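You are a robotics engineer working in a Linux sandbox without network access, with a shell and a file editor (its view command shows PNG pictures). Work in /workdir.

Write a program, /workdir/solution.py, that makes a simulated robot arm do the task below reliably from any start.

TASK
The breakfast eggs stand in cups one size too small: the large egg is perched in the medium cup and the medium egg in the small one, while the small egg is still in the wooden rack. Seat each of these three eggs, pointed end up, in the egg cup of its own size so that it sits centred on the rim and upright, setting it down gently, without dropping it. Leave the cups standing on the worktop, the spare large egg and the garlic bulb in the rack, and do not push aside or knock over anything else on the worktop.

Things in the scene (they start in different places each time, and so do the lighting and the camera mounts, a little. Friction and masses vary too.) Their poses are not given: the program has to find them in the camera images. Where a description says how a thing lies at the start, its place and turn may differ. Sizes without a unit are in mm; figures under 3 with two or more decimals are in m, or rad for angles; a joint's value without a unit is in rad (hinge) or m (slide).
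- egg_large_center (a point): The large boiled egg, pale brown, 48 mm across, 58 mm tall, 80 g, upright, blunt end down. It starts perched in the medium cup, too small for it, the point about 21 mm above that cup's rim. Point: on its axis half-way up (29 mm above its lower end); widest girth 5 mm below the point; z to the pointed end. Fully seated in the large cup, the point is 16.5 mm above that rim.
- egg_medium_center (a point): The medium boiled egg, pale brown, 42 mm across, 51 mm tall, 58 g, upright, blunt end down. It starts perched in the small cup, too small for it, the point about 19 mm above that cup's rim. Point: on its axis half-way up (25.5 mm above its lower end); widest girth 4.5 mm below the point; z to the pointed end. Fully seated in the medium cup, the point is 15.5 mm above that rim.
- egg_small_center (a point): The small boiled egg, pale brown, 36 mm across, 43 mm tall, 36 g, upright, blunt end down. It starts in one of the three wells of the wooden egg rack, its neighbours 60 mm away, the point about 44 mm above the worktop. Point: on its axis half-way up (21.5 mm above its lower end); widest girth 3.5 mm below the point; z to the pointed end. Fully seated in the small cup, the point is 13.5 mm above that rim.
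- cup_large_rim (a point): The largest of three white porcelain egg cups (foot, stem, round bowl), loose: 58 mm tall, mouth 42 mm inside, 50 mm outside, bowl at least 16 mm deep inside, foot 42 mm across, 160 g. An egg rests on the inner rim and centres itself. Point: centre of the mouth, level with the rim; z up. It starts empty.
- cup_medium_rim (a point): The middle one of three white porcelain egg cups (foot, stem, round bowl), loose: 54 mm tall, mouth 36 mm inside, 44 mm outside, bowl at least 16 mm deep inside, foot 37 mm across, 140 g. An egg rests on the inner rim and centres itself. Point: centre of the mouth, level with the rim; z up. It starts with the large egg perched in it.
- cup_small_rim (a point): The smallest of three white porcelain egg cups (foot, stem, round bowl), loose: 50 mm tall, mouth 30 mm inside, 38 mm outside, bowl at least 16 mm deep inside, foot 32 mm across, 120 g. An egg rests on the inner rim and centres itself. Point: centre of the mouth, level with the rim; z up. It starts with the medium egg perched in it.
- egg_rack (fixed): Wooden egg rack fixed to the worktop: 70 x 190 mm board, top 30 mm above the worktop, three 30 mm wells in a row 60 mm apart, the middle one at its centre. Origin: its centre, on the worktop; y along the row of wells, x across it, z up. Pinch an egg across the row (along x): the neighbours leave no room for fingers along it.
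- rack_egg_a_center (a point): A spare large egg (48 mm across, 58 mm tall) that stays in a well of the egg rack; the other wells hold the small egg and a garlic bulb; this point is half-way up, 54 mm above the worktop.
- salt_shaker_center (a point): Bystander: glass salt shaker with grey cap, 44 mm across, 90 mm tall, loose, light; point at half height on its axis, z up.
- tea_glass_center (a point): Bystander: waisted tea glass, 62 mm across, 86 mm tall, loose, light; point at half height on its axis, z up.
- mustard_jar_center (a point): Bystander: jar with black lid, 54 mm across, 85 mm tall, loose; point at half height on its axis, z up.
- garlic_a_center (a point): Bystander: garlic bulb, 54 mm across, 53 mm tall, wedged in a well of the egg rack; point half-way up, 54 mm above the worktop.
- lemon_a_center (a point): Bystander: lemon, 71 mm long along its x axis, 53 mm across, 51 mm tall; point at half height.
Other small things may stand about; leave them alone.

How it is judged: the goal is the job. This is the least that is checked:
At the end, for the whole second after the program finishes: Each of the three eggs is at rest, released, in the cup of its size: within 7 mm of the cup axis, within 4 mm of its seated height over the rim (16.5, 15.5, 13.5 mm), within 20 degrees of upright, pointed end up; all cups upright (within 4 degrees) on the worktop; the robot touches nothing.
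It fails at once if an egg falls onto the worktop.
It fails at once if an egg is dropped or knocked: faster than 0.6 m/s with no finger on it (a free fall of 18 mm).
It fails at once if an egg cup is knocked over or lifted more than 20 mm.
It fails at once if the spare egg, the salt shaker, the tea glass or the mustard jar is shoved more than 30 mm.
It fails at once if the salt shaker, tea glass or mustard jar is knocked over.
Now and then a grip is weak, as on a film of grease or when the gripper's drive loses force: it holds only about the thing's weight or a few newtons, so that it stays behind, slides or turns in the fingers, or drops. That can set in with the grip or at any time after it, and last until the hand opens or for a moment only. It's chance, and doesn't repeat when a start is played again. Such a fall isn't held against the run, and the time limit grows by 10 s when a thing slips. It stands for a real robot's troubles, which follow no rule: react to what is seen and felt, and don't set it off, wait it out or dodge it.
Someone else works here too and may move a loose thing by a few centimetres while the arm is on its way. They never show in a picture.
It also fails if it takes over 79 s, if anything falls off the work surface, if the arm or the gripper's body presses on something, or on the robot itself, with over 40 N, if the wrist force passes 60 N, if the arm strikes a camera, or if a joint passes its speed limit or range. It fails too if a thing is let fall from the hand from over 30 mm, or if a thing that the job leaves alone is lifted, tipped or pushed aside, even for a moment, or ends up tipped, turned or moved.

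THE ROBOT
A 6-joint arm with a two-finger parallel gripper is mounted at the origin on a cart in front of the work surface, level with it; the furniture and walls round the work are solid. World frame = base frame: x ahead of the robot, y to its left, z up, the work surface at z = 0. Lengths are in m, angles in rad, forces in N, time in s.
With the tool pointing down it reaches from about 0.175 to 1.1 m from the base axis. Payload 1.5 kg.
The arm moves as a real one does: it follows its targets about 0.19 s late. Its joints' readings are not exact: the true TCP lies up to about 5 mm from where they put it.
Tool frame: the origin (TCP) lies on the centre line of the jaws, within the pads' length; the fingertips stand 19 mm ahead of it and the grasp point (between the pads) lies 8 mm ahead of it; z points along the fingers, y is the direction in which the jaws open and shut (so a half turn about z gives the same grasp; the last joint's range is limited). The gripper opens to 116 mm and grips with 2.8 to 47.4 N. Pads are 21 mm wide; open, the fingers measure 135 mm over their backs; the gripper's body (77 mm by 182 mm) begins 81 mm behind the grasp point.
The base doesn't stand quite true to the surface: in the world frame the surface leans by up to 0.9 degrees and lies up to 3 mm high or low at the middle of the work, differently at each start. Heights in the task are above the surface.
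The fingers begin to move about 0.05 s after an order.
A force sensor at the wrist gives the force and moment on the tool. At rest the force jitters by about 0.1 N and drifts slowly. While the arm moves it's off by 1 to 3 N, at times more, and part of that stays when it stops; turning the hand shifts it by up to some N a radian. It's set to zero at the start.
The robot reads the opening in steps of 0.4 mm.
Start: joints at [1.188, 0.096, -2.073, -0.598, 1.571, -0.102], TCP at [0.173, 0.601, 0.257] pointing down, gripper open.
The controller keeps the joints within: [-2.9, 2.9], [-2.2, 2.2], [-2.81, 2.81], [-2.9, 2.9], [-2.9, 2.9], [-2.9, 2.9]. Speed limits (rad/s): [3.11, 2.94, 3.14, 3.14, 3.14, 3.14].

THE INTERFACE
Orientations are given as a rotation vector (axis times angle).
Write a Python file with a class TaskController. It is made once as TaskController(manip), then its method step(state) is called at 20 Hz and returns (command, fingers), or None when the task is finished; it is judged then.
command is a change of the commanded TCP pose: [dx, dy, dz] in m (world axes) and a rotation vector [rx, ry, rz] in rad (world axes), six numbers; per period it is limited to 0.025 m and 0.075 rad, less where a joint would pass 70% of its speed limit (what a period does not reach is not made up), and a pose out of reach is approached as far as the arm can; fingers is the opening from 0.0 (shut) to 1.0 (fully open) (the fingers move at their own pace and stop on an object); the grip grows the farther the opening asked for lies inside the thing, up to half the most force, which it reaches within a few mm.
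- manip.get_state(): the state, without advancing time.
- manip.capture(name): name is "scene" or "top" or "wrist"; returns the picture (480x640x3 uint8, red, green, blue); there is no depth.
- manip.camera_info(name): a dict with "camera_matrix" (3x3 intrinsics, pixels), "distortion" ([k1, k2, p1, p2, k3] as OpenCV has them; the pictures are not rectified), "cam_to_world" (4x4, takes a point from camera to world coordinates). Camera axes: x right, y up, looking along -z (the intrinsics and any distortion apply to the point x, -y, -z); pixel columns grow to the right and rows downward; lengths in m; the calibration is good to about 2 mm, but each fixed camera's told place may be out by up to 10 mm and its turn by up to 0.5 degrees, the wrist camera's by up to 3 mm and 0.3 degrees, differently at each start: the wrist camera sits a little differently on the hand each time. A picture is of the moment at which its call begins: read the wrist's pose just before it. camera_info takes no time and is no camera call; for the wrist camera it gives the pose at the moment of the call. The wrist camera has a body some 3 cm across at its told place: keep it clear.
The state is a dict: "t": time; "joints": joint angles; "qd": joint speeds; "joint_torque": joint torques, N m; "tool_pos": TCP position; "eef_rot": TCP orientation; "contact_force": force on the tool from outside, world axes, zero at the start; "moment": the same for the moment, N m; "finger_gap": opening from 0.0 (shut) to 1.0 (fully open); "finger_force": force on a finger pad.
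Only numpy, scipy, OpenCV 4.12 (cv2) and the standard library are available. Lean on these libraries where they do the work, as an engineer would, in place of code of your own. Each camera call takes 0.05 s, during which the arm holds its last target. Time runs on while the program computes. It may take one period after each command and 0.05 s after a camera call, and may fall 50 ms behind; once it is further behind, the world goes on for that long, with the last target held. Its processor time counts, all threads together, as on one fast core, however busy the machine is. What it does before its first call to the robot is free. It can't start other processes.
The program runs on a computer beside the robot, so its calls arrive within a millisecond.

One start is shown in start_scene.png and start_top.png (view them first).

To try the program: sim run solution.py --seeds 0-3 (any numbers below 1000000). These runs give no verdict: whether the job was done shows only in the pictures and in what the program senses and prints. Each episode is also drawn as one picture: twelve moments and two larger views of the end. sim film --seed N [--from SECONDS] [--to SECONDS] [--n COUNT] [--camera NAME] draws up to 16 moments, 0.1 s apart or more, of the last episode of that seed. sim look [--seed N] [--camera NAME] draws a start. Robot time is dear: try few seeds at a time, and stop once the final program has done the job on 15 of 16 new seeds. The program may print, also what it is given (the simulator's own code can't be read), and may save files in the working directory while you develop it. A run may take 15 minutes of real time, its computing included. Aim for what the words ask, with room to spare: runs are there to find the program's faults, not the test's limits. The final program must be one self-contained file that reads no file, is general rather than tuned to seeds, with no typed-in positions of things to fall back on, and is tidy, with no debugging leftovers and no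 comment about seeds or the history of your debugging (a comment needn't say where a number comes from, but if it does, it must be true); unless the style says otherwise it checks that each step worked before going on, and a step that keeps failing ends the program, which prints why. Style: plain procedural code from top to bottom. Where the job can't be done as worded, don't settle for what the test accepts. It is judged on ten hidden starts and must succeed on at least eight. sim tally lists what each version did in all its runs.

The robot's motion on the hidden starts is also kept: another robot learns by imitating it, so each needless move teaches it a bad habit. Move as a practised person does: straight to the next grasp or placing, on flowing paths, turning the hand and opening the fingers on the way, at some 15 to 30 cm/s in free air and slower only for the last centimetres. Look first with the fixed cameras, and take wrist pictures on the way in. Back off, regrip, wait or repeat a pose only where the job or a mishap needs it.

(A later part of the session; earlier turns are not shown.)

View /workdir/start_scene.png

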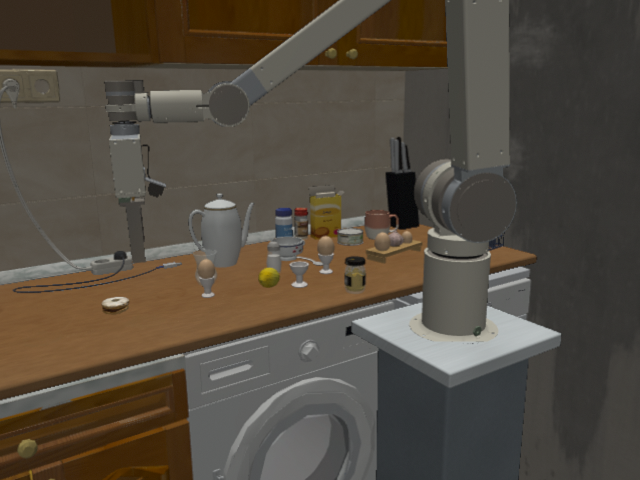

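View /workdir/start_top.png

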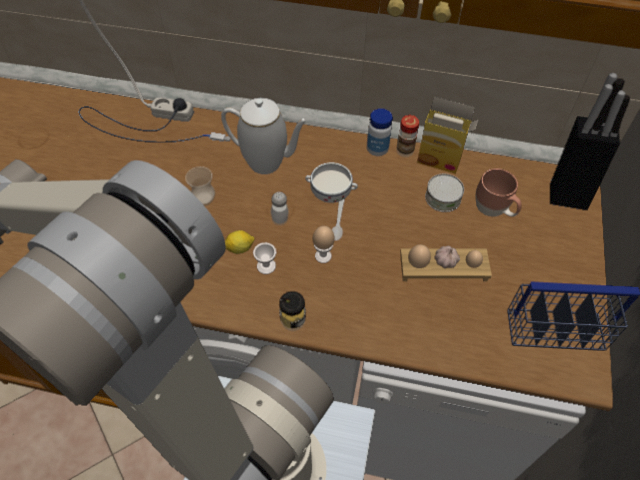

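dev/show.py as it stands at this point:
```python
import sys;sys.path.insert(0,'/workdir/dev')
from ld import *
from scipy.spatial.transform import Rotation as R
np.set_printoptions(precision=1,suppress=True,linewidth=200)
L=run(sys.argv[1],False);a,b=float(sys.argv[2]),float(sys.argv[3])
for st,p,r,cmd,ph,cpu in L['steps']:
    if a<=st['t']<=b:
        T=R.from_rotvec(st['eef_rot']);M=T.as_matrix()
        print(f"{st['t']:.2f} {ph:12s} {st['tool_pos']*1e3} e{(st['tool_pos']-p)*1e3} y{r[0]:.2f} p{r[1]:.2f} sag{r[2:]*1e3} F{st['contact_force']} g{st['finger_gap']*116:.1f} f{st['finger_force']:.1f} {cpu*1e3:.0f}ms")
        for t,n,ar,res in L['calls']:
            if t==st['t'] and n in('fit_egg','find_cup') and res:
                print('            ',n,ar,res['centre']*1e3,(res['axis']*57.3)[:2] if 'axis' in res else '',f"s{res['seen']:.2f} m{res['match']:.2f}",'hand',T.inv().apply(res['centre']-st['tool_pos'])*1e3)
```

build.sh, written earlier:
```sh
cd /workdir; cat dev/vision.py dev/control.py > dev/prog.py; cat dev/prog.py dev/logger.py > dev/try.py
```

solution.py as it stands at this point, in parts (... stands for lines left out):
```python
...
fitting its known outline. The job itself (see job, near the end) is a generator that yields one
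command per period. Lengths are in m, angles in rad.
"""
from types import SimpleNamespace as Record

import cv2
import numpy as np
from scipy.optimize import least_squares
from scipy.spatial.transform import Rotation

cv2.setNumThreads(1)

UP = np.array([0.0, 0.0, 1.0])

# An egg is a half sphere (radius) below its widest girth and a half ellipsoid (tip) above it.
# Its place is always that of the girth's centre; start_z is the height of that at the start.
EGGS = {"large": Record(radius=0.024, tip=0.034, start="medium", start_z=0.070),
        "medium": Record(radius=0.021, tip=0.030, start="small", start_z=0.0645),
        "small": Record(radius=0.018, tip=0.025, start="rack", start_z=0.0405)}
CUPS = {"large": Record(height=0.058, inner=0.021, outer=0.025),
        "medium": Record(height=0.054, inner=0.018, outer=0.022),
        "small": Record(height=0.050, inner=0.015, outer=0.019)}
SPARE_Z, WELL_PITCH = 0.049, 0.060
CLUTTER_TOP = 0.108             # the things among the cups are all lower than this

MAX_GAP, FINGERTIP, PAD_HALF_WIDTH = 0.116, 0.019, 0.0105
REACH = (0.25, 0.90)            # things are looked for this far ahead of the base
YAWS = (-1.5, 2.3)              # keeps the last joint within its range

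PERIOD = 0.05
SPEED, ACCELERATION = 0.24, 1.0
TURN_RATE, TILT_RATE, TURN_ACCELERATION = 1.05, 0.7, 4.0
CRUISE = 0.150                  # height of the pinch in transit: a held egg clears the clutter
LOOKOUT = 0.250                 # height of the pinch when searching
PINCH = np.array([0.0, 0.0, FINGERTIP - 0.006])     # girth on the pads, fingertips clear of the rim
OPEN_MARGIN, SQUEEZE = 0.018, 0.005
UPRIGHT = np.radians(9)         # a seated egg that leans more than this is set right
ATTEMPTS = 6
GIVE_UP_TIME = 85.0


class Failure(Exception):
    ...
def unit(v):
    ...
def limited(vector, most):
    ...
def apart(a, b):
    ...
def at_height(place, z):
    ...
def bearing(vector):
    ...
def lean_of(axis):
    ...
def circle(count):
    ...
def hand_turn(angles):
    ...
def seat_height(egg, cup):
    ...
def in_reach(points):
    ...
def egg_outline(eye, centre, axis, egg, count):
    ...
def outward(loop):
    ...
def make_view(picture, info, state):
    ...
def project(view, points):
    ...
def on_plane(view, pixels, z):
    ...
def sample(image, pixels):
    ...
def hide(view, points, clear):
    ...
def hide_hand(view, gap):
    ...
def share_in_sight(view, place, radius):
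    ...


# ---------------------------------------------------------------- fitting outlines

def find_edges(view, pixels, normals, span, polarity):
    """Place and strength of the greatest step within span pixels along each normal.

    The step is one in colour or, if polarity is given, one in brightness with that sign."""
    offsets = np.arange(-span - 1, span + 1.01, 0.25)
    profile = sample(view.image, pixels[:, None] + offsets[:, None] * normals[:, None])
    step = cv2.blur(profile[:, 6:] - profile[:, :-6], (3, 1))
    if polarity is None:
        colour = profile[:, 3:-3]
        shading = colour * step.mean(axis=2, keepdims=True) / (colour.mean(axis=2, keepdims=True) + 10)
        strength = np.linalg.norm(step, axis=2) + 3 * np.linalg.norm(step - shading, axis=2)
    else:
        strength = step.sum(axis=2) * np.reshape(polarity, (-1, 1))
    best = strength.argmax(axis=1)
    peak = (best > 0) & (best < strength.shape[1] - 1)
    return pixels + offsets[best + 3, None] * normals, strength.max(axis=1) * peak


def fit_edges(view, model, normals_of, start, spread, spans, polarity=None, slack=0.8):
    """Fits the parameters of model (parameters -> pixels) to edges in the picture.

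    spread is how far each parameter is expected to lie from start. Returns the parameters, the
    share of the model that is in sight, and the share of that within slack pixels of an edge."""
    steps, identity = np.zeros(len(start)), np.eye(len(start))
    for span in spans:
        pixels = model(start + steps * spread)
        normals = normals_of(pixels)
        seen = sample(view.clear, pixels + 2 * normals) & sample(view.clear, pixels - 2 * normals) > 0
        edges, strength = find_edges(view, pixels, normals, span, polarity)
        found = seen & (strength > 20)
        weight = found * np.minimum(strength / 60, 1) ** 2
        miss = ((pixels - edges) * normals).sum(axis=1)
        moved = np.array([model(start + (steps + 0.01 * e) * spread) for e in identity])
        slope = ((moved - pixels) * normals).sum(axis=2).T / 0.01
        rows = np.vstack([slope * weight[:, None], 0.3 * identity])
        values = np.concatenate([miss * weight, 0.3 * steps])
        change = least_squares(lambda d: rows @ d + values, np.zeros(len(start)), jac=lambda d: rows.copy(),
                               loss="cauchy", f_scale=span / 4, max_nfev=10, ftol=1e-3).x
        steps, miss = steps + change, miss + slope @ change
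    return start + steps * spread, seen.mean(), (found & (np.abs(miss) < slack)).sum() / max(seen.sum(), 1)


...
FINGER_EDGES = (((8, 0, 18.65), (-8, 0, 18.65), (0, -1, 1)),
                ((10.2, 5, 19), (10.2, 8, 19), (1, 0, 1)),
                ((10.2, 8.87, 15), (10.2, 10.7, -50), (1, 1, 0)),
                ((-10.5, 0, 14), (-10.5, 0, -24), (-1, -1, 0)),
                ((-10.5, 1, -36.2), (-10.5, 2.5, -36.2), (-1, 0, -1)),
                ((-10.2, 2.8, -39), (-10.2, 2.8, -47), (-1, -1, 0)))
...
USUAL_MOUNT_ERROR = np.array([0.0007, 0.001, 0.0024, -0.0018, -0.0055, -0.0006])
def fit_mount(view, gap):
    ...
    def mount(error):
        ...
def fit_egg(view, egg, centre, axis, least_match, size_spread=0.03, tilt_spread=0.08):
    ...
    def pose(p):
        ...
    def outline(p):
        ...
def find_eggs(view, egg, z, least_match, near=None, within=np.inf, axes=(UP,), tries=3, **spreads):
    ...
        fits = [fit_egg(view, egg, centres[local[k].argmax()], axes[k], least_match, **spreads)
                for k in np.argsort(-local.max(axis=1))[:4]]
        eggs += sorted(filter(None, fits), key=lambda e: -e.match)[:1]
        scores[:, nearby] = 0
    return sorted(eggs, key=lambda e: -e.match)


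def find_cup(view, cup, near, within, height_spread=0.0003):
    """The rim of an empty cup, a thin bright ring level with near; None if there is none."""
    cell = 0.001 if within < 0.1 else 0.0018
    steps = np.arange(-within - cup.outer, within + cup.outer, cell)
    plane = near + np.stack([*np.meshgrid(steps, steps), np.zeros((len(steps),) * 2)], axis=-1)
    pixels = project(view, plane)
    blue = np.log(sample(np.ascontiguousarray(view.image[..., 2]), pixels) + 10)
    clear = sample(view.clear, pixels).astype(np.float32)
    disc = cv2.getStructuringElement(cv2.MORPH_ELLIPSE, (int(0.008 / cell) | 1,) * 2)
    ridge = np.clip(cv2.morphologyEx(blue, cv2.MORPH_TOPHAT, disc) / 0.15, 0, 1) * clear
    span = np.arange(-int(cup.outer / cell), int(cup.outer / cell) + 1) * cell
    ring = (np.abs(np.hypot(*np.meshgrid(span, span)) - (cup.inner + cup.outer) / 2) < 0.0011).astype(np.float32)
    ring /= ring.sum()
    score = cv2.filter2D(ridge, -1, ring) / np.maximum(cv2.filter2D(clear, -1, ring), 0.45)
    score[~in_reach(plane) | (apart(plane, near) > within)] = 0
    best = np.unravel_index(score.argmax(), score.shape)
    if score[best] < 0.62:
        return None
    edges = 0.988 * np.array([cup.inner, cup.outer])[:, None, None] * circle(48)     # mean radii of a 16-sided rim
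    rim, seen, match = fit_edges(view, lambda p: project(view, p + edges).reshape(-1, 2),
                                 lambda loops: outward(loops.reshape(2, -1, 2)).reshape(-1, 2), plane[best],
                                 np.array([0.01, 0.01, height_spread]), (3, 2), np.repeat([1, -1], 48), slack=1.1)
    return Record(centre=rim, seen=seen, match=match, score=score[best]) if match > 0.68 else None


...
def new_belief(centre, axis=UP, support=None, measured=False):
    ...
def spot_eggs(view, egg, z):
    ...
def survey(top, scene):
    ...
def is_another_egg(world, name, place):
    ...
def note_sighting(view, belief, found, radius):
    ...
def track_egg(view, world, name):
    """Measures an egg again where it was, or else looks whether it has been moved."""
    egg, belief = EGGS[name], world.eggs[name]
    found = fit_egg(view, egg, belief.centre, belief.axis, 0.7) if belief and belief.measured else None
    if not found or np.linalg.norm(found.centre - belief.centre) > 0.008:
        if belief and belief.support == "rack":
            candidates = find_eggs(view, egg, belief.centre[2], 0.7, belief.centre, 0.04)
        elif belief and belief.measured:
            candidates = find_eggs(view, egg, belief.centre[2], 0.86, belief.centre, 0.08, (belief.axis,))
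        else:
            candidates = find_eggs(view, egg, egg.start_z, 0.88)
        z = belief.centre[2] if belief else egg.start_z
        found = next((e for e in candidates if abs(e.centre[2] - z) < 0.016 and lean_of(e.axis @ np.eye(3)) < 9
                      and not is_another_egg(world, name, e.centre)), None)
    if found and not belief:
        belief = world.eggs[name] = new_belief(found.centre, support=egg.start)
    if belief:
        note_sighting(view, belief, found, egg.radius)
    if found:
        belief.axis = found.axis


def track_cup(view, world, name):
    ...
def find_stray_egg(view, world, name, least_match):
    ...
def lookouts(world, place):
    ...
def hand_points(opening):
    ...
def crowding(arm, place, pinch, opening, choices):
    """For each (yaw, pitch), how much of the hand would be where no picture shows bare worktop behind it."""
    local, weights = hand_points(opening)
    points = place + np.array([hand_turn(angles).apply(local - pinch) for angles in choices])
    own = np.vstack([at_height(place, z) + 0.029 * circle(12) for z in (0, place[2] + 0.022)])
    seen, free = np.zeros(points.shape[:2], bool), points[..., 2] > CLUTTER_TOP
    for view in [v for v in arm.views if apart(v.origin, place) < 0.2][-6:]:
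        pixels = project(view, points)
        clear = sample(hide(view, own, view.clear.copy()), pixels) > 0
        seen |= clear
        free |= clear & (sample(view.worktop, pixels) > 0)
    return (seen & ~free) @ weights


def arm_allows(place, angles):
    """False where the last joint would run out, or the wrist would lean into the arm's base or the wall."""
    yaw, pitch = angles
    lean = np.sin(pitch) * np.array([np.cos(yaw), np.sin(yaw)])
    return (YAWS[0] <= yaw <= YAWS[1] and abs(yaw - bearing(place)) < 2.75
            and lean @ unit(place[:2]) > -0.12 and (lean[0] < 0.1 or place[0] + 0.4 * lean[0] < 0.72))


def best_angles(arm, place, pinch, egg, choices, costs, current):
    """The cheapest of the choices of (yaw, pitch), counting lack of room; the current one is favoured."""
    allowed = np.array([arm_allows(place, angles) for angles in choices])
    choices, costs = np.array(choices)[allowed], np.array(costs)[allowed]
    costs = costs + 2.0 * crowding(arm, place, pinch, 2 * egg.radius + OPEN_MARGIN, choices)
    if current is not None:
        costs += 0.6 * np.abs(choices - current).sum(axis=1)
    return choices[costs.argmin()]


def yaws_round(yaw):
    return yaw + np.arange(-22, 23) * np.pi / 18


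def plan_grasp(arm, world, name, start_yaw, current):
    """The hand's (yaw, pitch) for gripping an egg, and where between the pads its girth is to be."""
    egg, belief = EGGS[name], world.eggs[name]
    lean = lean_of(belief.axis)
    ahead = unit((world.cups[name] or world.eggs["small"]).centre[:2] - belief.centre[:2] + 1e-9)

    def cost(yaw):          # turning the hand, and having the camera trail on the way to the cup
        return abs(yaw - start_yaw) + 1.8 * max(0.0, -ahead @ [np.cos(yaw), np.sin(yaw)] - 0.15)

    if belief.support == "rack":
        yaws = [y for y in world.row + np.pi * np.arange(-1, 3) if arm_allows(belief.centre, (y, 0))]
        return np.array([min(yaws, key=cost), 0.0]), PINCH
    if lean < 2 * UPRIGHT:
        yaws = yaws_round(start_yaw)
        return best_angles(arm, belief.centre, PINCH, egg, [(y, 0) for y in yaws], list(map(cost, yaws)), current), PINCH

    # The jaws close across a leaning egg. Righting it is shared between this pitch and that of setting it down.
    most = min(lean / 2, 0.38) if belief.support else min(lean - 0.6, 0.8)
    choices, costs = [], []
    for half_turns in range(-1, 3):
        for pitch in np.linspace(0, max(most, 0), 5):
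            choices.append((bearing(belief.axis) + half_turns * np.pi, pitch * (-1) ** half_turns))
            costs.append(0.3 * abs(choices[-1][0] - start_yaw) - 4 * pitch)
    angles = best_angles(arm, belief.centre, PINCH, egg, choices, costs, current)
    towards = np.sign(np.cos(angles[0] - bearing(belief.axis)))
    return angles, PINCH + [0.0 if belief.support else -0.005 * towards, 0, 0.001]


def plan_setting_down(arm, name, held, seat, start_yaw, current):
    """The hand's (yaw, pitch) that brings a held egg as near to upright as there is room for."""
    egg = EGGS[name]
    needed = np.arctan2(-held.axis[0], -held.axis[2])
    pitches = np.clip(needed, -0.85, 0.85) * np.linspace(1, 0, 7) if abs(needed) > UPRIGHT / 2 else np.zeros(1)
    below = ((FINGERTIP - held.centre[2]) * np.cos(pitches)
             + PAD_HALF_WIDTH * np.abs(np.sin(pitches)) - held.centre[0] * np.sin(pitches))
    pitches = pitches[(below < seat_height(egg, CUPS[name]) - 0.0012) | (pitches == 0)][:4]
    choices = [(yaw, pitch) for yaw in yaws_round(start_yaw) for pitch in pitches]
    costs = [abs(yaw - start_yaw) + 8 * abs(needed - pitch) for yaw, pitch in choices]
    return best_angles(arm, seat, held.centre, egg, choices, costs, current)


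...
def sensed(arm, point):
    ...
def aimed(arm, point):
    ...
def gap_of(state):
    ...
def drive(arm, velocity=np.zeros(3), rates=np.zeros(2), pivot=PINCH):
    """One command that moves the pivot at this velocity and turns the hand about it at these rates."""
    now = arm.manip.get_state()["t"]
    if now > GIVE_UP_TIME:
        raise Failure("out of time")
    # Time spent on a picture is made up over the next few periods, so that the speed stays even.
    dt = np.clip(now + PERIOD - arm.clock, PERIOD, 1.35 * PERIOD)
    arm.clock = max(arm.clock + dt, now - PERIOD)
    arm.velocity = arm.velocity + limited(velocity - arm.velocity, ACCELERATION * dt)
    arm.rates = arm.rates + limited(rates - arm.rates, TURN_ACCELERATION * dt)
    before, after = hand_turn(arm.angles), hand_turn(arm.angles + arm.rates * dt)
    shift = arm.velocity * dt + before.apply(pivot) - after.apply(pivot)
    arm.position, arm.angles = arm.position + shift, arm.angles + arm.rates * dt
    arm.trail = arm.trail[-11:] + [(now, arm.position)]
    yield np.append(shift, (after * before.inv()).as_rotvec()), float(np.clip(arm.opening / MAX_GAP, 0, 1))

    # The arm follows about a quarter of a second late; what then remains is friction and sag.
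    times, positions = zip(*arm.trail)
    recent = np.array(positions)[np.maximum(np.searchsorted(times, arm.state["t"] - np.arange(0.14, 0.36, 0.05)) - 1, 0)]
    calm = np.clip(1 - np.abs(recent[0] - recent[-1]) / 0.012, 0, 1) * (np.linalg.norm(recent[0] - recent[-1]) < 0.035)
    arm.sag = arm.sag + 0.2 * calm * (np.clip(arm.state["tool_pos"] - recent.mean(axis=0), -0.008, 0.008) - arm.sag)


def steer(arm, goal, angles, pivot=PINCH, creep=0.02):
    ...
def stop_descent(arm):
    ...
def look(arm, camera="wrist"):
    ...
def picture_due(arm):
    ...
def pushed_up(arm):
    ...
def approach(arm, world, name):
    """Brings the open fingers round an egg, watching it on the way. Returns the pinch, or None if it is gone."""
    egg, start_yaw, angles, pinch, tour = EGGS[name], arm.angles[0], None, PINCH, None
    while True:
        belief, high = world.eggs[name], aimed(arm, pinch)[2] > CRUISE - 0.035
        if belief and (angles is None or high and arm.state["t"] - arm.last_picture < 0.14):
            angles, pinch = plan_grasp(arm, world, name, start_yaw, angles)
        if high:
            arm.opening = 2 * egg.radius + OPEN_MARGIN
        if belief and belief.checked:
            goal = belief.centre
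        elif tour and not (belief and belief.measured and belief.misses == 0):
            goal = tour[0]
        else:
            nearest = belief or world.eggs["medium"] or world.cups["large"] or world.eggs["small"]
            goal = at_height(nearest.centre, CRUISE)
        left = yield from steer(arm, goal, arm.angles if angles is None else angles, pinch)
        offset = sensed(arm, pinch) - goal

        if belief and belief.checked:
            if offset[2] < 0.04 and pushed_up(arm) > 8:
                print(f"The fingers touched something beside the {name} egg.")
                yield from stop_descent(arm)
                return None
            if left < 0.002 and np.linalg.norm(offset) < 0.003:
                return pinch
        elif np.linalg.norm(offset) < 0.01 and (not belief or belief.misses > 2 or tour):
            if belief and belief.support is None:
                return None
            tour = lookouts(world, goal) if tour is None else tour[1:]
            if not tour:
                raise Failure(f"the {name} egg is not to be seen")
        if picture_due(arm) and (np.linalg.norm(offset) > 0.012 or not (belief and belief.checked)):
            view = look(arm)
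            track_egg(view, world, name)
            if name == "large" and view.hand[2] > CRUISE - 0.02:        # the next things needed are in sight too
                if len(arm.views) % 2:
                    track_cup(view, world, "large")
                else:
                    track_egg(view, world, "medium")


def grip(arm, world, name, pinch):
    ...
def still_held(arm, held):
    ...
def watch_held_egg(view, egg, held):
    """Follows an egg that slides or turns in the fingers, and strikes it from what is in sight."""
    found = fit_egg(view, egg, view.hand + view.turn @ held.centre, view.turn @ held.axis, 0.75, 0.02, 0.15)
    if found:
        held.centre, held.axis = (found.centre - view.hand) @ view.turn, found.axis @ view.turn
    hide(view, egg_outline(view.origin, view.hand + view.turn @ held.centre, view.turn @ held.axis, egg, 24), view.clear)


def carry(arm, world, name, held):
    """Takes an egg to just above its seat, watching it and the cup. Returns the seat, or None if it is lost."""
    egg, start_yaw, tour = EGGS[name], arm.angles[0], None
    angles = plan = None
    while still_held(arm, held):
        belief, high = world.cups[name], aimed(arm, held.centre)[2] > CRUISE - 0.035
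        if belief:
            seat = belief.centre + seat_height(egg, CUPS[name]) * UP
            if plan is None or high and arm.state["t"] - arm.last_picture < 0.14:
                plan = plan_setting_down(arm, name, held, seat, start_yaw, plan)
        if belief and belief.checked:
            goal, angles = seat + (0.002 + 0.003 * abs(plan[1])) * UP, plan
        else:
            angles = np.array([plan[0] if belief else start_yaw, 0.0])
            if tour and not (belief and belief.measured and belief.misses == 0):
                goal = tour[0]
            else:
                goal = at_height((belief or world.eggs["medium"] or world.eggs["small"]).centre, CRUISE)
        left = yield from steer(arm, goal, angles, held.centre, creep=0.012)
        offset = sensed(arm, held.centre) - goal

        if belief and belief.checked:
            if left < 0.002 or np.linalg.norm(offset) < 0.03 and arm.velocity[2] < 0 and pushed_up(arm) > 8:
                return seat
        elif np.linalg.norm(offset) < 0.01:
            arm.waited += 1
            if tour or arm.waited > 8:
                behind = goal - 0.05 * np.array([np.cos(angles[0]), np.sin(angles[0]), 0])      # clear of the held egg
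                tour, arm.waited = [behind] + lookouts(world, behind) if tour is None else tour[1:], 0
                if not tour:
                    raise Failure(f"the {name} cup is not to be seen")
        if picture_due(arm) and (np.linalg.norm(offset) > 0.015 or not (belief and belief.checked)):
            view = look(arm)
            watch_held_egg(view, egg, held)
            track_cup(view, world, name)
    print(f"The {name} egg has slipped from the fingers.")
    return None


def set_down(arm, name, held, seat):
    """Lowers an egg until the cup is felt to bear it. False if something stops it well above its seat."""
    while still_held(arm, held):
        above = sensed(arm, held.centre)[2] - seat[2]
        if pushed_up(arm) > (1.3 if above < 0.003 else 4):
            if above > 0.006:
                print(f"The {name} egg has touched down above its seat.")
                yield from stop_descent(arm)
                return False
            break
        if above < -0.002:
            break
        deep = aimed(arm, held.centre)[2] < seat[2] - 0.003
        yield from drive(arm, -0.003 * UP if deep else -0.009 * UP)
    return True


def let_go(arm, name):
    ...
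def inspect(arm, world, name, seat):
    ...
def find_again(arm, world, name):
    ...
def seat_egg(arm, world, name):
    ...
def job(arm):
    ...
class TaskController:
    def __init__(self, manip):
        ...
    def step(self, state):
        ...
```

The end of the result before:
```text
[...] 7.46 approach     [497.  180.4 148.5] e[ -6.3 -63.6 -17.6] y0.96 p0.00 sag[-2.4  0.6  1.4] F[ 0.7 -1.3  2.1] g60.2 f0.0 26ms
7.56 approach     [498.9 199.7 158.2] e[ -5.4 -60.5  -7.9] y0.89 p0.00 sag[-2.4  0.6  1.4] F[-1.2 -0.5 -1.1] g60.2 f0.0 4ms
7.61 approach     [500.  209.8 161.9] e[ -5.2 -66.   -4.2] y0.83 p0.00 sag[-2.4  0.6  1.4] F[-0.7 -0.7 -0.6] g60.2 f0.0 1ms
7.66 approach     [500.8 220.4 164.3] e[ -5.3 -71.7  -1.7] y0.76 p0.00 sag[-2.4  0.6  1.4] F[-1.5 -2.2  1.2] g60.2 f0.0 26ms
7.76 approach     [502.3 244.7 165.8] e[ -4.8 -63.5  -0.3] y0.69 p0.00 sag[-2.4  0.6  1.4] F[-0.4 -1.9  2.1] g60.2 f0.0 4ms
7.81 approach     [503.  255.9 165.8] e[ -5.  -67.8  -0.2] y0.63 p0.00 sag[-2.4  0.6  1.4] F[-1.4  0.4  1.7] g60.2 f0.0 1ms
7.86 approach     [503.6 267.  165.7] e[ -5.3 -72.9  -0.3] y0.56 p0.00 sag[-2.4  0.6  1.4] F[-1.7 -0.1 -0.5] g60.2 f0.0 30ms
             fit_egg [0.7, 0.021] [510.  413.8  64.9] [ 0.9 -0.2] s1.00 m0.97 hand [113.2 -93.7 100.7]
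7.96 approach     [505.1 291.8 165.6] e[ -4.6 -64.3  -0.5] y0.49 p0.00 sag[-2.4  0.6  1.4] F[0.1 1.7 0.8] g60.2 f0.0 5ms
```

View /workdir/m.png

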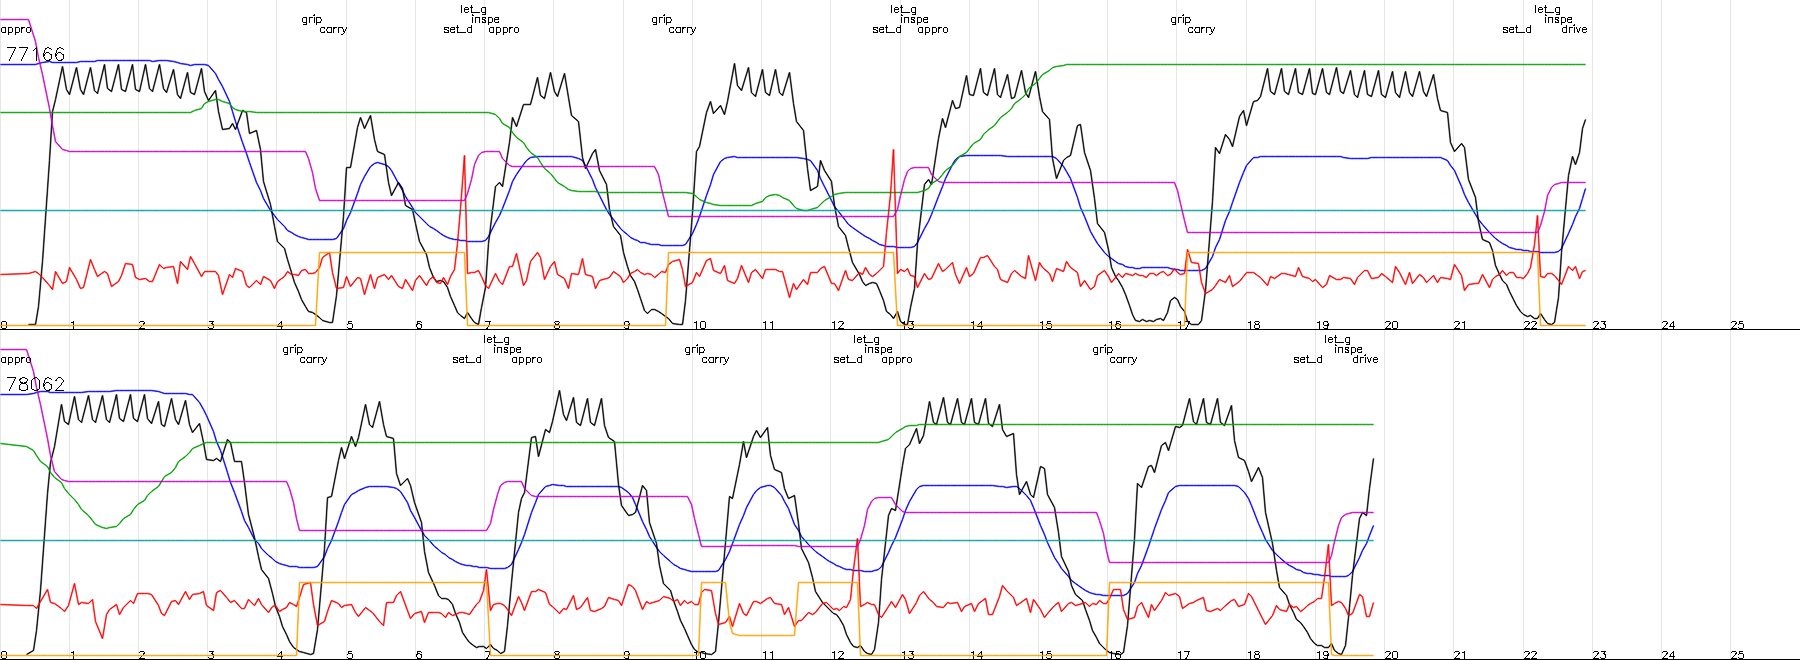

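```bash
cd /workdir; python3 dev/show.py 77166 15.6 17.2 | cut -c1-170; python3 dev/show.py 78062 10.2 12.4 | cut -c1-170 | grep -v find_cup
```

```text
15.61 approach     [ 469.8 -313.8  115.2] e[-6.1  5.  37.3] y1.91 p0.00 sag[-2.5  0.4  0.4] F[ 0.1  0.6 -1.2] g54.1 f0.0 1ms
15.66 approach     [ 470.5 -314.4  106.8] e[-5.4  4.3 34.7] y1.92 p0.00 sag[-2.5  0.4  0.4] F[-0.1  1.6 -0.6] g54.1 f0.0 22ms
             fit_egg [0.7, 0.018] [ 473.2 -318.1   41.4] [0.4 0.5] s1.00 m1.00 hand [-5.   1.7 65.3]
15.76 approach     [ 471.7 -315.4   91.7] e[-4.2  3.4 24.4] y1.92 p0.00 sag[-2.8  1.   0.4] F[ 0.6  1.5 -1.5] g54.1 f0.0 1ms
15.81 approach     [ 471.9 -315.6   85.5] e[-4.2  3.6 21.9] y1.92 p0.00 sag[-3.   1.4  0.4] F[ 0.8  1.1 -1.2] g54.1 f0.0 1ms
15.86 approach     [ 472.4 -316.    80.6] e[-3.7  3.3 20.1] y1.92 p0.00 sag[-3.1  1.7  0.4] F[ 0.1  0.6 -0.1] g54.1 f0.0 20ms
             fit_egg [0.7, 0.018] [ 473.  -317.7   41.6] [-0.1  0.6] s1.00 m1.00 hand [-2.1  0.2 39. ]
15.96 approach     [ 473.  -316.5   71.5] e[-3.1  2.9 13.6] y1.92 p0.00 sag[-3.1  1.8  0.4] F[0.5 0.5 0.4] g54.1 f0.0 1ms
16.01 approach     [ 473.1 -316.6   67.8] e[-2.9  2.9 11.9] y1.92 p0.00 sag[-3.   1.9  0.4] F[ 0.7  0.2 -0.3] g54.1 f0.0 1ms
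16.06 approach     [ 473.7 -317.1   65.1] e[-2.2  2.5  9.9] y1.92 p0.00 sag[-2.9  1.9  0.4] F[ 0.3  0.1 -0.9] g54.1 f0.0 2ms
16.11 approach     [ 474.5 -317.8   62.9] e[-1.3  1.8  8.2] y1.92 p0.00 sag[-2.6  1.8  0.4] F[-0.   0.  -0.4] g54.1 f0.0 2ms
16.16 approach     [ 475.1 -318.3   60.8] e[-0.5  1.2  6.4] y1.92 p0.00 sag[-2.3  1.7  0.4] F[0.5 1.3 0.1] g54.1 f0.0 1ms
16.21 approach     [ 475.5 -318.6   59. ] e[0.2 0.8 4.7] y1.92 p0.00 sag[-1.9  1.5  0.4] F[ 0.2  0.8 -0.3] g54.1 f0.0 1ms
16.26 approach     [ 475.6 -318.7   57.6] e[0.6 0.6 3.3] y1.92 p0.00 sag[-1.6  1.4  0.4] F[0.7 1.  0. ] g54.1 f0.0 1ms
16.31 approach     [ 475.7 -318.8   56.6] e[0.9 0.4 2.4] y1.92 p0.00 sag[-1.4  1.2  0.5] F[ 0.6  1.2 -0.1] g54.1 f0.0 1ms
16.36 approach     [ 475.7 -318.8   56.1] e[1.2 0.2 2. ] y1.92 p0.00 sag[-1.1  1.1  0.6] F[ 0.5  0.9 -0.1] g54.1 f0.0 1ms
16.41 approach     [ 475.9 -318.9   55.9] e[1.6 0.  2. ] y1.92 p0.00 sag[-0.8  1.   0.8] F[0.5 0.8 0.1] g54.1 f0.0 2ms
16.46 approach     [ 476. -319.   56.] e[ 2.  -0.2  2.1] y1.92 p0.00 sag[-0.6  0.9  0.9] F[ 0.5  0.7 -0.1] g54.1 f0.0 1ms
16.51 approach     [ 476.2 -319.2   56.1] e[ 2.5 -0.5  2.4] y1.92 p0.00 sag[-0.3  0.7  1.1] F[ 0.4  0.6 -0.1] g54.1 f0.0 1ms
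16.56 approach     [ 476.3 -319.3   56.2] e[ 2.9 -0.8  2.7] y1.92 p0.00 sag[0.1 0.6 1.3] F[ 0.6  0.8 -0.3] g54.1 f0.0 1ms
16.61 approach     [ 476.4 -319.4   56.3] e[ 3.3 -1.   3. ] y1.92 p0.00 sag[0.4 0.4 1.5] F[0.5 0.8 0. ] g54.1 f0.0 1ms
16.66 approach     [ 476.5 -319.5   56.4] e[ 3.7 -1.3  3.3] y1.92 p0.00 sag[0.7 0.2 1.7] F[0.5 0.8 0. ] g54.1 f0.0 1ms
16.71 approach     [ 476.4 -319.8   56.4] e[ 4.  -1.8  3.5] y1.92 p0.00 sag[ 1.  -0.   1.8] F[ 0.5  0.9 -0.1] g54.1 f0.0 2ms
16.76 approach     [ 476.4 -320.1   56.5] e[ 4.2 -2.4  3.7] y1.92 p0.00 sag[ 1.3 -0.3  2. ] F[0.4 0.8 0.1] g54.1 f0.0 2ms
16.81 approach     [ 476.3 -320.4   56.5] e[ 4.5 -2.8  3.9] y1.92 p0.00 sag[ 1.6 -0.6  2.2] F[0.7 0.8 0.3] g54.1 f0.0 2ms
16.86 approach     [ 475.8 -320.1   56.2] e[ 4.2 -2.9  3.7] y1.92 p0.00 sag[ 1.8 -0.8  2.3] F[ 0.8  0.7 -0.1] g54.1 f0.0 1ms
16.91 grip         [ 475.  -319.5   55.6] e[ 3.6 -2.4  3.2] y1.92 p0.00 sag[ 1.9 -0.9  2.4] F[ 0.9  0.6 -0. ] g54.1 f0.0 1ms
16.96 grip         [ 474.  -318.8   54.9] e[ 2.7 -1.8  2.6] y1.92 p0.00 sag[ 1.8 -0.9  2.3] F[0.8 0.7 0.6] g54.1 f0.0 1ms
17.01 grip         [ 473.2 -318.1   54.2] e[ 1.9 -1.2  1.9] y1.92 p0.00 sag[ 1.7 -0.8  2.1] F[0.6 0.7 0.1] g51.0 f0.0 1ms
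17.06 grip         [ 472.5 -317.6   53.8] e[ 1.2 -0.6  1.3] y1.92 p0.00 sag[ 1.5 -0.7  2. ] F[ 0.4  0.6 -0. ] g46.1 f0.0 1ms
17.11 grip         [ 472.1 -317.2   53.5] e[ 0.6 -0.2  0.9] y1.92 p0.00 sag[ 1.3 -0.5  1.8] F[0.5 0.8 0.1] g39.6 f0.0 1ms
17.16 carry        [ 472.1 -317.1   53.5] e[ 0.5  0.1 -1.8] y1.92 p0.00 sag[ 1.2 -0.4  1.6] F[2.2 2.2 2.4] g35.0 f23.8 4ms
10.28 carry        [478.7  61.7  81.9] e[  0.4  -0.1 -21.5] y1.29 p0.00 sag[0.3 0.6 1.2] F[-0.6  0.1  1.4] g41.1 f23.7 1ms
10.33 carry        [478.7  61.7  82.1] e[  0.4  -0.1 -34.3] y1.29 p0.00 sag[0.3 0.5 1.1] F[-0.6 -0.1 -0.9] g41.1 f23.7 2ms
10.38 carry        [477.7  61.7  83.3] e[ -0.6  -0.1 -46.6] y1.29 p0.00 sag[0.1 0.4 1.1] F[ 0.3  0.4 -2. ] g41.1 f23.7 39ms
             fit_egg [0.75, 0.02, 0.15, 0.021] [477.8  62.7  70.2] [0.9 1.1] s0.72 m0.96 hand [ 1.  -0.1 13.1]
10.48 carry        [474.9  61.7  93.9] e[ -5.9  -3.9 -49.3] y1.29 p0.00 sag[-0.6  0.3  1.1] F[-0.7  0.1 -1.8] g41.1 f23.7 4ms
10.53 carry        [474.5  61.7 101.7] e[-10.9 -10.7 -52.6] y1.29 p0.00 sag[-1.2  0.2  1.1] F[ 0.  -0.6 -1.2] g41.1 f10.7 2ms
10.58 carry        [473.4  61.7 109.3] e[-18.7 -20.5 -53.4] y1.29 p0.00 sag[-1.2  0.2  1.1] F[ 0.  -0.5 -2.2] g41.5 f6.9 45ms
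             fit_egg [0.75, 0.02, 0.15, 0.021] [473.3  62.6  95.9] [1.2 0.3] s0.75 m0.98 hand [ 0.9 -0.1 13.4]
10.68 carry        [474.9  63.4 127.9] e[-25.  -30.3 -39.1] y1.29 p0.00 sag[-1.2  0.2  1.1] F[-1.2 -1.   0.1] g41.5 f6.5 4ms
10.73 carry        [478.3  65.8 137.5] e[-30.2 -40.6 -29.9] y1.29 p0.00 sag[-1.2  0.2  1.1] F[-0.3 -2.3 -0.9] g41.5 f6.5 1ms
10.78 carry        [482.   70.  145.5] e[-35.6 -49.9 -21.9] y1.29 p0.00 sag[-1.2  0.2  1.1] F[-0.8 -1.5 -1.1] g41.5 f6.5 43ms
             fit_egg [0.75, 0.02, 0.15, 0.021] [482.1  70.8 131.3] [0.6 0.8] s0.75 m1.00 hand [ 0.8 -0.  14.2]
10.88 carry        [492.8  84.2 157.5] e[-33.  -47.6  -9.9] y1.29 p0.00 sag[-1.2  0.2  1.1] F[-1.  -0.1  0.3] g41.5 f6.5 5ms
10.93 carry        [499.1  92.  162.2] e[-33.4 -49.5  -5.2] y1.29 p0.00 sag[-1.2  0.2  1.1] F[ 0.5 -0.   0.3] g41.5 f6.5 2ms
10.98 carry        [505.1 100.4 165. ] e[-33.4 -50.    1.8] y1.29 p0.00 sag[-1.2  0.2  1.1] F[0.5 0.7 0.1] g41.5 f6.5 43ms
             fit_egg [0.75, 0.02, 0.15, 0.021] [505.3 101.1 150. ] [-0.2 -0.7] s0.75 m1.00 hand [ 0.7 -0.1 14.9]
11.08 carry        [517.7 118.9 166.4] e[-25.9 -38.7  11.8] y1.29 p0.00 sag[-1.2  0.2  1.1] F[0.2 1.2 0.6] g41.5 f6.5 5ms
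11.13 carry        [523.3 126.9 166.4] e[-23.3 -35.1  22.5] y1.29 p0.00 sag[-1.2  0.2  1.1] F[0.3 0.6 0.7] g41.5 f6.5 1ms
11.18 carry        [528.3 134.4 165.2] e[-18.8 -28.4  33.3] y1.29 p0.00 sag[-1.2  0.2  1.1] F[-0.1 -1.2  0.1] g41.5 f6.5 45ms
             fit_egg [0.75, 0.02, 0.15, 0.021] [528.4 135.3 150.4] [-0.  -0.8] s0.75 m1.00 hand [ 0.8 -0.1 14.9]
11.28 carry        [536.6 147.8 156.5] e[-10.1 -14.7  34.5] y1.29 p0.00 sag[-1.2  0.2  1.1] F[ 0.2  0.1 -0.1] g41.5 f6.5 5ms
11.33 carry        [539.6 152.5 150.6] e[-7.  -9.9 36.2] y1.29 p0.00 sag[-1.2  0.2  1.1] F[-0.4  0.1 -1.1] g41.5 f6.5 1ms
11.38 carry        [541.7 155.7 143.9] e[-4.8 -6.7 36.2] y1.29 p0.00 sag[-1.3  0.2  1.1] F[-1.1  1.4 -0.4] g41.5 f6.5 48ms
             fit_egg [0.75, 0.02, 0.15, 0.021] [541.8 156.4 128.9] [ 0.2 -0.6] s0.75 m0.96 hand [ 0.8 -0.1 15. ]
11.48 carry        [543.8 158.6 128.6] e[-2.8 -4.1 26.3] y1.29 p0.00 sag[-1.6 -0.6  1.1] F[ 1.3  0.7 -2.2] g41.5 f6.5 2ms
11.53 carry        [544.5 159.1 122.2] e[-2.2 -4.1 24.1] y1.29 p0.00 sag[-1.7 -1.1  1.1] F[-0.1  0.8 -1.6] g41.1 f23.7 1ms
11.58 carry        [545.4 159.5 117. ] e[-1.2 -4.1 22.5] y1.29 p0.00 sag[-1.7 -1.4  1.1] F[-0.  -0.1 -1.6] g41.1 f23.7 38ms
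             fit_egg [0.75, 0.02, 0.15, 0.021] [545.5 160.3 101.5] [0.3 0.4] s0.73 m0.98 hand [ 0.8 -0.1 15.6]
11.68 carry        [547.3 160.8 108.3] e[ 1.  -3.  16.6] y1.29 p0.00 sag[-1.2 -1.5  1.1] F[ 0.4  0.1 -0.8] g41.1 f23.7 1ms
11.73 carry        [547.6 161.5 104.5] e[ 1.7 -2.5 15.1] y1.29 p0.00 sag[-0.7 -1.5  1.1] F[ 0.1  0.5 -1. ] g41.1 f23.7 2ms
11.78 carry        [548.  162.2 101.5] e[ 2.6 -1.5 14.4] y1.29 p0.00 sag[-0.3 -1.3  1.1] F[ 0.3 -0.2 -0.8] g41.1 f23.7 38ms
             fit_egg [0.75, 0.02, 0.15, 0.021] [548.3 163.4  87.6] [0.6 4.6] s0.70 m0.76 hand [ 1.3  0.  13.9]
11.88 carry        [548.4 163.5  96.5] e[ 3.6  0.1 11.2] y1.29 p0.00 sag[ 0.1 -1.1  1.1] F[-0.8 -0.2  0.1] g41.1 f23.7 1ms
11.93 carry        [547.9 163.9  94.1] e[ 3.5  0.6 10.3] y1.29 p0.00 sag[ 0.4 -0.9  1.1] F[-0.2 -0.2  0.1] g41.1 f23.7 2ms
11.98 carry        [547.2 164.1  92. ] e[3.  1.  9.2] y1.29 p0.00 sag[ 0.5 -0.6  1.2] F[ 0.3 -0.1 -0.1] g41.1 f23.7 1ms
12.03 set_down     [546.6 164.1  90.1] e[2.3 1.  7.7] y1.29 p0.00 sag[ 0.6 -0.5  1.2] F[ 0.2 -0.6 -0.5] g41.1 f23.7 1ms
12.08 set_down     [545.9 164.   88.2] e[1.7 0.9 6.3] y1.29 p0.00 sag[ 0.6 -0.3  1.2] F[ 0.3 -0.1 -0.4] g41.1 f23.7 2ms
12.13 set_down     [545.3 163.9  86.6] e[1.  0.8 5. ] y1.29 p0.00 sag[ 0.5 -0.2  1.2] F[ 0.1 -0.  -0.6] g41.1 f23.7 1ms
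12.18 set_down     [544.8 163.7  85.2] e[0.6 0.7 4.1] y1.29 p0.00 sag[ 0.5 -0.1  1.2] F[-0.   0.1 -0.2] g41.1 f23.7 1ms
12.23 set_down     [544.5 163.7  84.2] e[0.3 0.6 3.6] y1.29 p0.00 sag[0.4 0.  1.1] F[ 0.1 -0.3 -0.3] g41.1 f23.7 2ms
12.28 set_down     [544.6 163.7  83.6] e[0.3 0.6 3.4] y1.29 p0.00 sag[0.4 0.2 1.1] F[-0.1 -0.3  0.5] g41.1 f23.7 1ms
12.33 let_go       [544.8 163.7  83.3] e[0.6 0.7 1.2] y1.29 p0.00 sag[0.4 0.3 1.2] F[-0.3 -1.   3.4] g41.1 f23.7 0ms
12.38 let_go       [545.1 163.8  83.1] e[0.9 0.7 1. ] y1.29 p0.00 sag[0.4 0.3 1.2] F[-0.9 -1.8  6.5] g41.1 f23.7 1ms
```

```bash
cd /workdir; python3 - <<'E'
s=open('solution.py').read()
def rep(a,b,n=1):
    global s
    assert s.count(a)>=1,a
    assert n==0 or s.count(a)==n,(a,s.count(a))
    s=s.replace(a,b)
rep("from scipy.optimize import least_squares\n","")
rep('''        change = least_squares(lambda d: rows @ d + values, np.zeros(len(start)), jac=lambda d: rows.copy(),
                               loss="cauchy", f_scale=span / 4, max_nfev=10, ftol=1e-3).x
''','''        for scale in (span, span / 2, span / 4, span / 4):          # stray edges count less and less
            trust = weight / np.hypot(1, (miss + slope @ change) / scale)
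            change = np.linalg.lstsq(np.vstack([slope * trust[:, None], 0.3 * identity]),
                                     -np.concatenate([miss * trust, 0.3 * steps]), rcond=None)[0]
''')
rep('''        rows = np.vstack([slope * weight[:, None], 0.3 * identity])
        values = np.concatenate([miss * weight, 0.3 * steps])
''','''        change = np.zeros(len(start))
''')
rep('''    The step is one in colour or, if polarity is given, one in brightness with that sign."""''','''    The step is one from eggshell to any other colour or, given a polarity, one in brightness with that sign."""''')
rep('''    profile = sample(view.image, pixels[:, None] + offsets[:, None] * normals[:, None])
''','''    line = pixels[:, None] + offsets[:, None] * normals[:, None]
    profile = sample(view.image, line)
''')
rep('''np.linalg.norm(step - shading, axis=2)
''','''np.linalg.norm(step - shading, axis=2)
        strength *= sample(view.tint, line[:, 3:-3] - 2.2 * normals[:, None]) > -0.45
''')
rep("height_spread=0.0003","height_spread=1e-5")
rep(''' and lean_of(e.axis @ np.eye(3)) < 9
''','\n')
rep('''# Its place is always that of the girth's centre; start_z is the height of that at the start.
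EGGS = {"large": Record(radius=0.024, tip=0.034, start="medium", start_z=0.070),
        "medium": Record(radius=0.021, tip=0.030, start="small", start_z=0.0645),
        "small": Record(radius=0.018, tip=0.025, start="rack", start_z=0.0405)}''','''# Its place is always that of the girth's centre; start_z is the height of that at the start.
# depth is how far the fingertips reach below the girth: as far as leaves them clear of rim and rack.
EGGS = {"large": Record(radius=0.024, tip=0.034, depth=0.0085, start="medium", start_z=0.070),
        "medium": Record(radius=0.021, tip=0.030, depth=0.0077, start="small", start_z=0.0645),
        "small": Record(radius=0.018, tip=0.025, depth=0.0065, start="rack", start_z=0.0405)}''')
rep('''PINCH = np.array([0.0, 0.0, FINGERTIP - 0.006])     # girth on the pads, fingertips clear of the rim''','''PINCH = np.array([0.0, 0.0, 0.012])     # in the tool frame, roughly where an egg's girth is held''')
a=s.index("def best_angles");b=s.index("def plan_setting_down")
s=s[:a]+'''def best_angles(arm, place, pinch, egg, choices, costs, current):
    """The cheapest of the choices of (yaw, pitch), counting lack of room; the current one unless it is clearly worse."""
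    allowed = np.array([arm_allows(place, angles) for angles in choices])
    choices, costs = np.array(choices)[allowed], np.array(costs)[allowed]
    costs = costs + 2.0 * np.maximum(crowding(arm, place, pinch, 2 * egg.radius + OPEN_MARGIN, choices) - 0.45, 0)
    if current is not None:
        costs[np.abs(choices - current).sum(axis=1).argmin()] -= 0.6
    return choices[costs.argmin()]


def yaws_round(yaw):
    return yaw + np.arange(-22, 23) * np.pi / 18


def yaw_to_see(place, destination, yaw):
    """The yaw nearest to the given one at which a held egg does not hide the way to the destination."""
    ahead = bearing(destination - place)
    return min((y for y in yaws_round(yaw) if np.cos(y - ahead) > -0.25 and arm_allows(place, (y, 0))),
               key=lambda y: abs(y - yaw), default=yaw)


def plan_grasp(arm, world, name, preferred, current):
    """The hand's (yaw, pitch) for gripping an egg, and where between the pads its girth is to be."""
    egg, belief = EGGS[name], world.eggs[name]
    lean, pinch = lean_of(belief.axis), (FINGERTIP - egg.depth) * UP
    if belief.support == "rack":
        ahead = bearing(world.cups[name].centre - belief.centre)
        yaws = [y for y in world.row + np.pi * np.arange(-1, 3) if arm_allows(belief.centre, (y, 0))]
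        return np.array([min(yaws, key=lambda y: abs(y - preferred) - 0.5 * np.cos(y - ahead)), 0.0]), pinch
    if lean < 1.5 * UPRIGHT and belief.support != name:
        yaws = yaws_round(preferred)
        return best_angles(arm, belief.centre, pinch, egg, [(y, 0) for y in yaws], np.abs(yaws - preferred), current), pinch

    # The jaws close across a leaning egg. Righting it is shared between this pitch and that of setting it down.
    # A shallow grip, off centre where there is room, keeps the corners of the tilted pads clear of the rim.
    most = min(lean / 2, 0.38) if belief.support else min(lean - 0.6, 0.8)
    choices = [(bearing(belief.axis) + k * np.pi, pitch * (-1) ** k)
               for k in range(-1, 3) for pitch in np.linspace(0, max(most, 0), 5)]
    costs = [0.3 * abs(yaw - preferred) - 4 * abs(pitch) for yaw, pitch in choices]
    angles = best_angles(arm, belief.centre, PINCH, egg, choices, costs, current)
    across = 0.0 if belief.support else -0.005 * np.sign(np.cos(angles[0] - bearing(belief.axis)))
    return angles, np.array([across, 0.0, FINGERTIP - 0.0055])


'''+s[b:]
rep("[v for v in arm.views if apart(v.origin, place) < 0.2][-6:]","[v for v in arm.views if apart(v.origin, place) < 0.25][-10:]")
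rep('''    seen, free = np.zeros(points.shape[:2], bool), points[..., 2] > CLUTTER_TOP
''','''    sightings, free = np.zeros(points.shape[:2]), points[..., 2] > CLUTTER_TOP
''')
rep("        seen |= clear\n","        sightings += clear * (apart(view.origin, place) < 0.16)\n")
rep("return (seen & ~free) @ weights","return ((sightings > 0) & ~free) @ weights")
rep('''    calm = np.clip(1 - np.abs(recent[0] - recent[-1]) / 0.012, 0, 1) * (np.linalg.norm(recent[0] - recent[-1]) < 0.035)
    arm.sag = arm.sag + 0.2 * calm * (np.clip(arm.state["tool_pos"] - recent.mean(axis=0), -0.008, 0.008) - arm.sag)
''','''    if np.linalg.norm(recent[0] - recent[-1]) < 0.008:
        arm.sag = arm.sag + 0.15 * (limited(arm.state["tool_pos"] - recent.mean(axis=0), 0.012) - arm.sag)
''')
rep('''    egg, start_yaw, angles, pinch, tour = EGGS[name], arm.angles[0], None, PINCH, None
''','''    egg, start_yaw, angles, pinch, tour = EGGS[name], arm.angles[0], None, PINCH, None
    if world.eggs[name] and world.cups[name] and not world.cups[name].measured:
        start_yaw = yaw_to_see(world.eggs[name].centre, world.cups[name].centre, start_yaw)
''')
rep('''            goal = at_height(nearest.centre, CRUISE)
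''','''            goal = at_height(nearest.centre, HOVER if belief else LOOKOUT)
''')
rep('''            if left < 0.002 and np.linalg.norm(offset) < 0.003:
''','''            if left < 0.002 and np.all(np.abs(hand_turn(angles).inv().apply(offset)) < [0.004, 0.0025, 0.003]):
''')
rep('''        else:
            angles = np.array([plan[0] if belief else start_yaw, 0.0])
            if tour and not (belief and belief.measured and belief.misses == 0):
                goal = tour[0]
            else:
                goal = at_height((belief or world.eggs["medium"] or world.eggs["small"]).centre, CRUISE)
''','''        else:
            angles = np.array([plan[0] if belief else start_yaw, 0.0])
            if tour and not (belief and belief.measured and belief.misses == 0):
                goal = tour[0]
            elif belief:
                goal = at_height(seat, HOVER if belief.measured else CRUISE)
            else:
                goal = at_height((world.eggs["medium"] or world.eggs["small"]).centre, CRUISE + 0.04)
                start_yaw = yaw_to_see(world.eggs[name].centre, goal, start_yaw)
''')
rep("seat + (0.002 + 0.003 * abs(plan[1])) * UP","seat + (0.0015 + 0.003 * abs(plan[1])) * UP")
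rep("held.centre, creep=0.012)","held.centre, creep=0.007)")
rep("if left < 0.002 or np.linalg.norm(offset) < 0.03","if left < 0.0012 or np.linalg.norm(offset) < 0.03")
rep('''        if above < -0.002:
            break
        deep = aimed(arm, held.centre)[2] < seat[2] - 0.003
        yield from drive(arm, -0.003 * UP if deep else -0.009 * UP)
''','''        if above < -0.0015:
            break
        yield from drive(arm, -0.006 * UP, pivot=held.centre)
''')
rep('''LOOKOUT = 0.250 ''','''HOVER = 0.135                   # it goes no lower over a thing that it has not yet seen from close by
LOOKOUT = 0.250 ''')
rep("held.axis, 0.75, 0.02, 0.15)","held.axis, 0.85, 0.02, 0.15)")
open('solution.py','w').write(s)
E
sh dev/build.sh; sim run dev/try.py --seeds 5-12 | grep -v drawn
```

```text
seed 5: ran (1.52 s, 0.07 s of it while the program computed)
  peaks (forces smoothed over 0.04 s; joint_speed as a share of its limit): {'wrist_N': 0.02, 'joint_speed': 0.0}
  printed:
    log 78844
    Stopped: the eggs in the rack are not to be seen.
seed 6: ran (30.9 s, 0.1 s of it while the program computed)
  peaks (forces smoothed over 0.04 s; joint_speed as a share of its limit): {'wrist_N': 9.32, 'joint_speed': 0.49}
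  printed:
    log 77154
    The small egg leans by 47 degrees in its cup.
    All three eggs are seated.
seed 7: ran (23.6 s, 0.15 s of it while the program computed)
  peaks (forces smoothed over 0.04 s; joint_speed as a share of its limit): {'wrist_N': 3.28, 'joint_speed': 0.47}
  printed:
    log 81306
    All three eggs are seated.
seed 8: ran (1.54 s, 0.09 s of it while the program computed)
  peaks (forces smoothed over 0.04 s; joint_speed as a share of its limit): {'wrist_N': 0.02, 'joint_speed': 0.0}
  printed:
    log 80581
    Stopped: the eggs in the rack are not to be seen.
seed 9: ran (21.83 s, 0.13 s of it while the program computed)
  peaks (forces smoothed over 0.04 s; joint_speed as a share of its limit): {'wrist_N': 7.42, 'joint_speed': 0.48}; upsets: ['cup_large was moved 22 mm at 4.6 s']
  printed:
    log 79602
    All three eggs are seated.
seed 10: ran (22.18 s, 0.13 s of it while the program computed)
  peaks (forces smoothed over 0.04 s; joint_speed as a share of its limit): {'wrist_N': 2.88, 'joint_speed': 0.32}
  printed:
    log 80383
    All three eggs are seated.
seed 11: ran (22.69 s, 0.14 s of it while the program computed)
  peaks (forces smoothed over 0.04 s; joint_speed as a share of its limit): {'wrist_N': 4.26, 'joint_speed': 0.21}
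  printed:
    log 81173
    All three eggs are seated.
seed 12: ran (25.25 s, 0.15 s of it while the program computed)
  peaks (forces smoothed over 0.04 s; joint_speed as a share of its limit): {'wrist_N': 3.81, 'joint_speed': 0.48}
  printed:
    log 78528
    The large egg has slipped from the fingers.
    All three eggs are seated.
8 run
```

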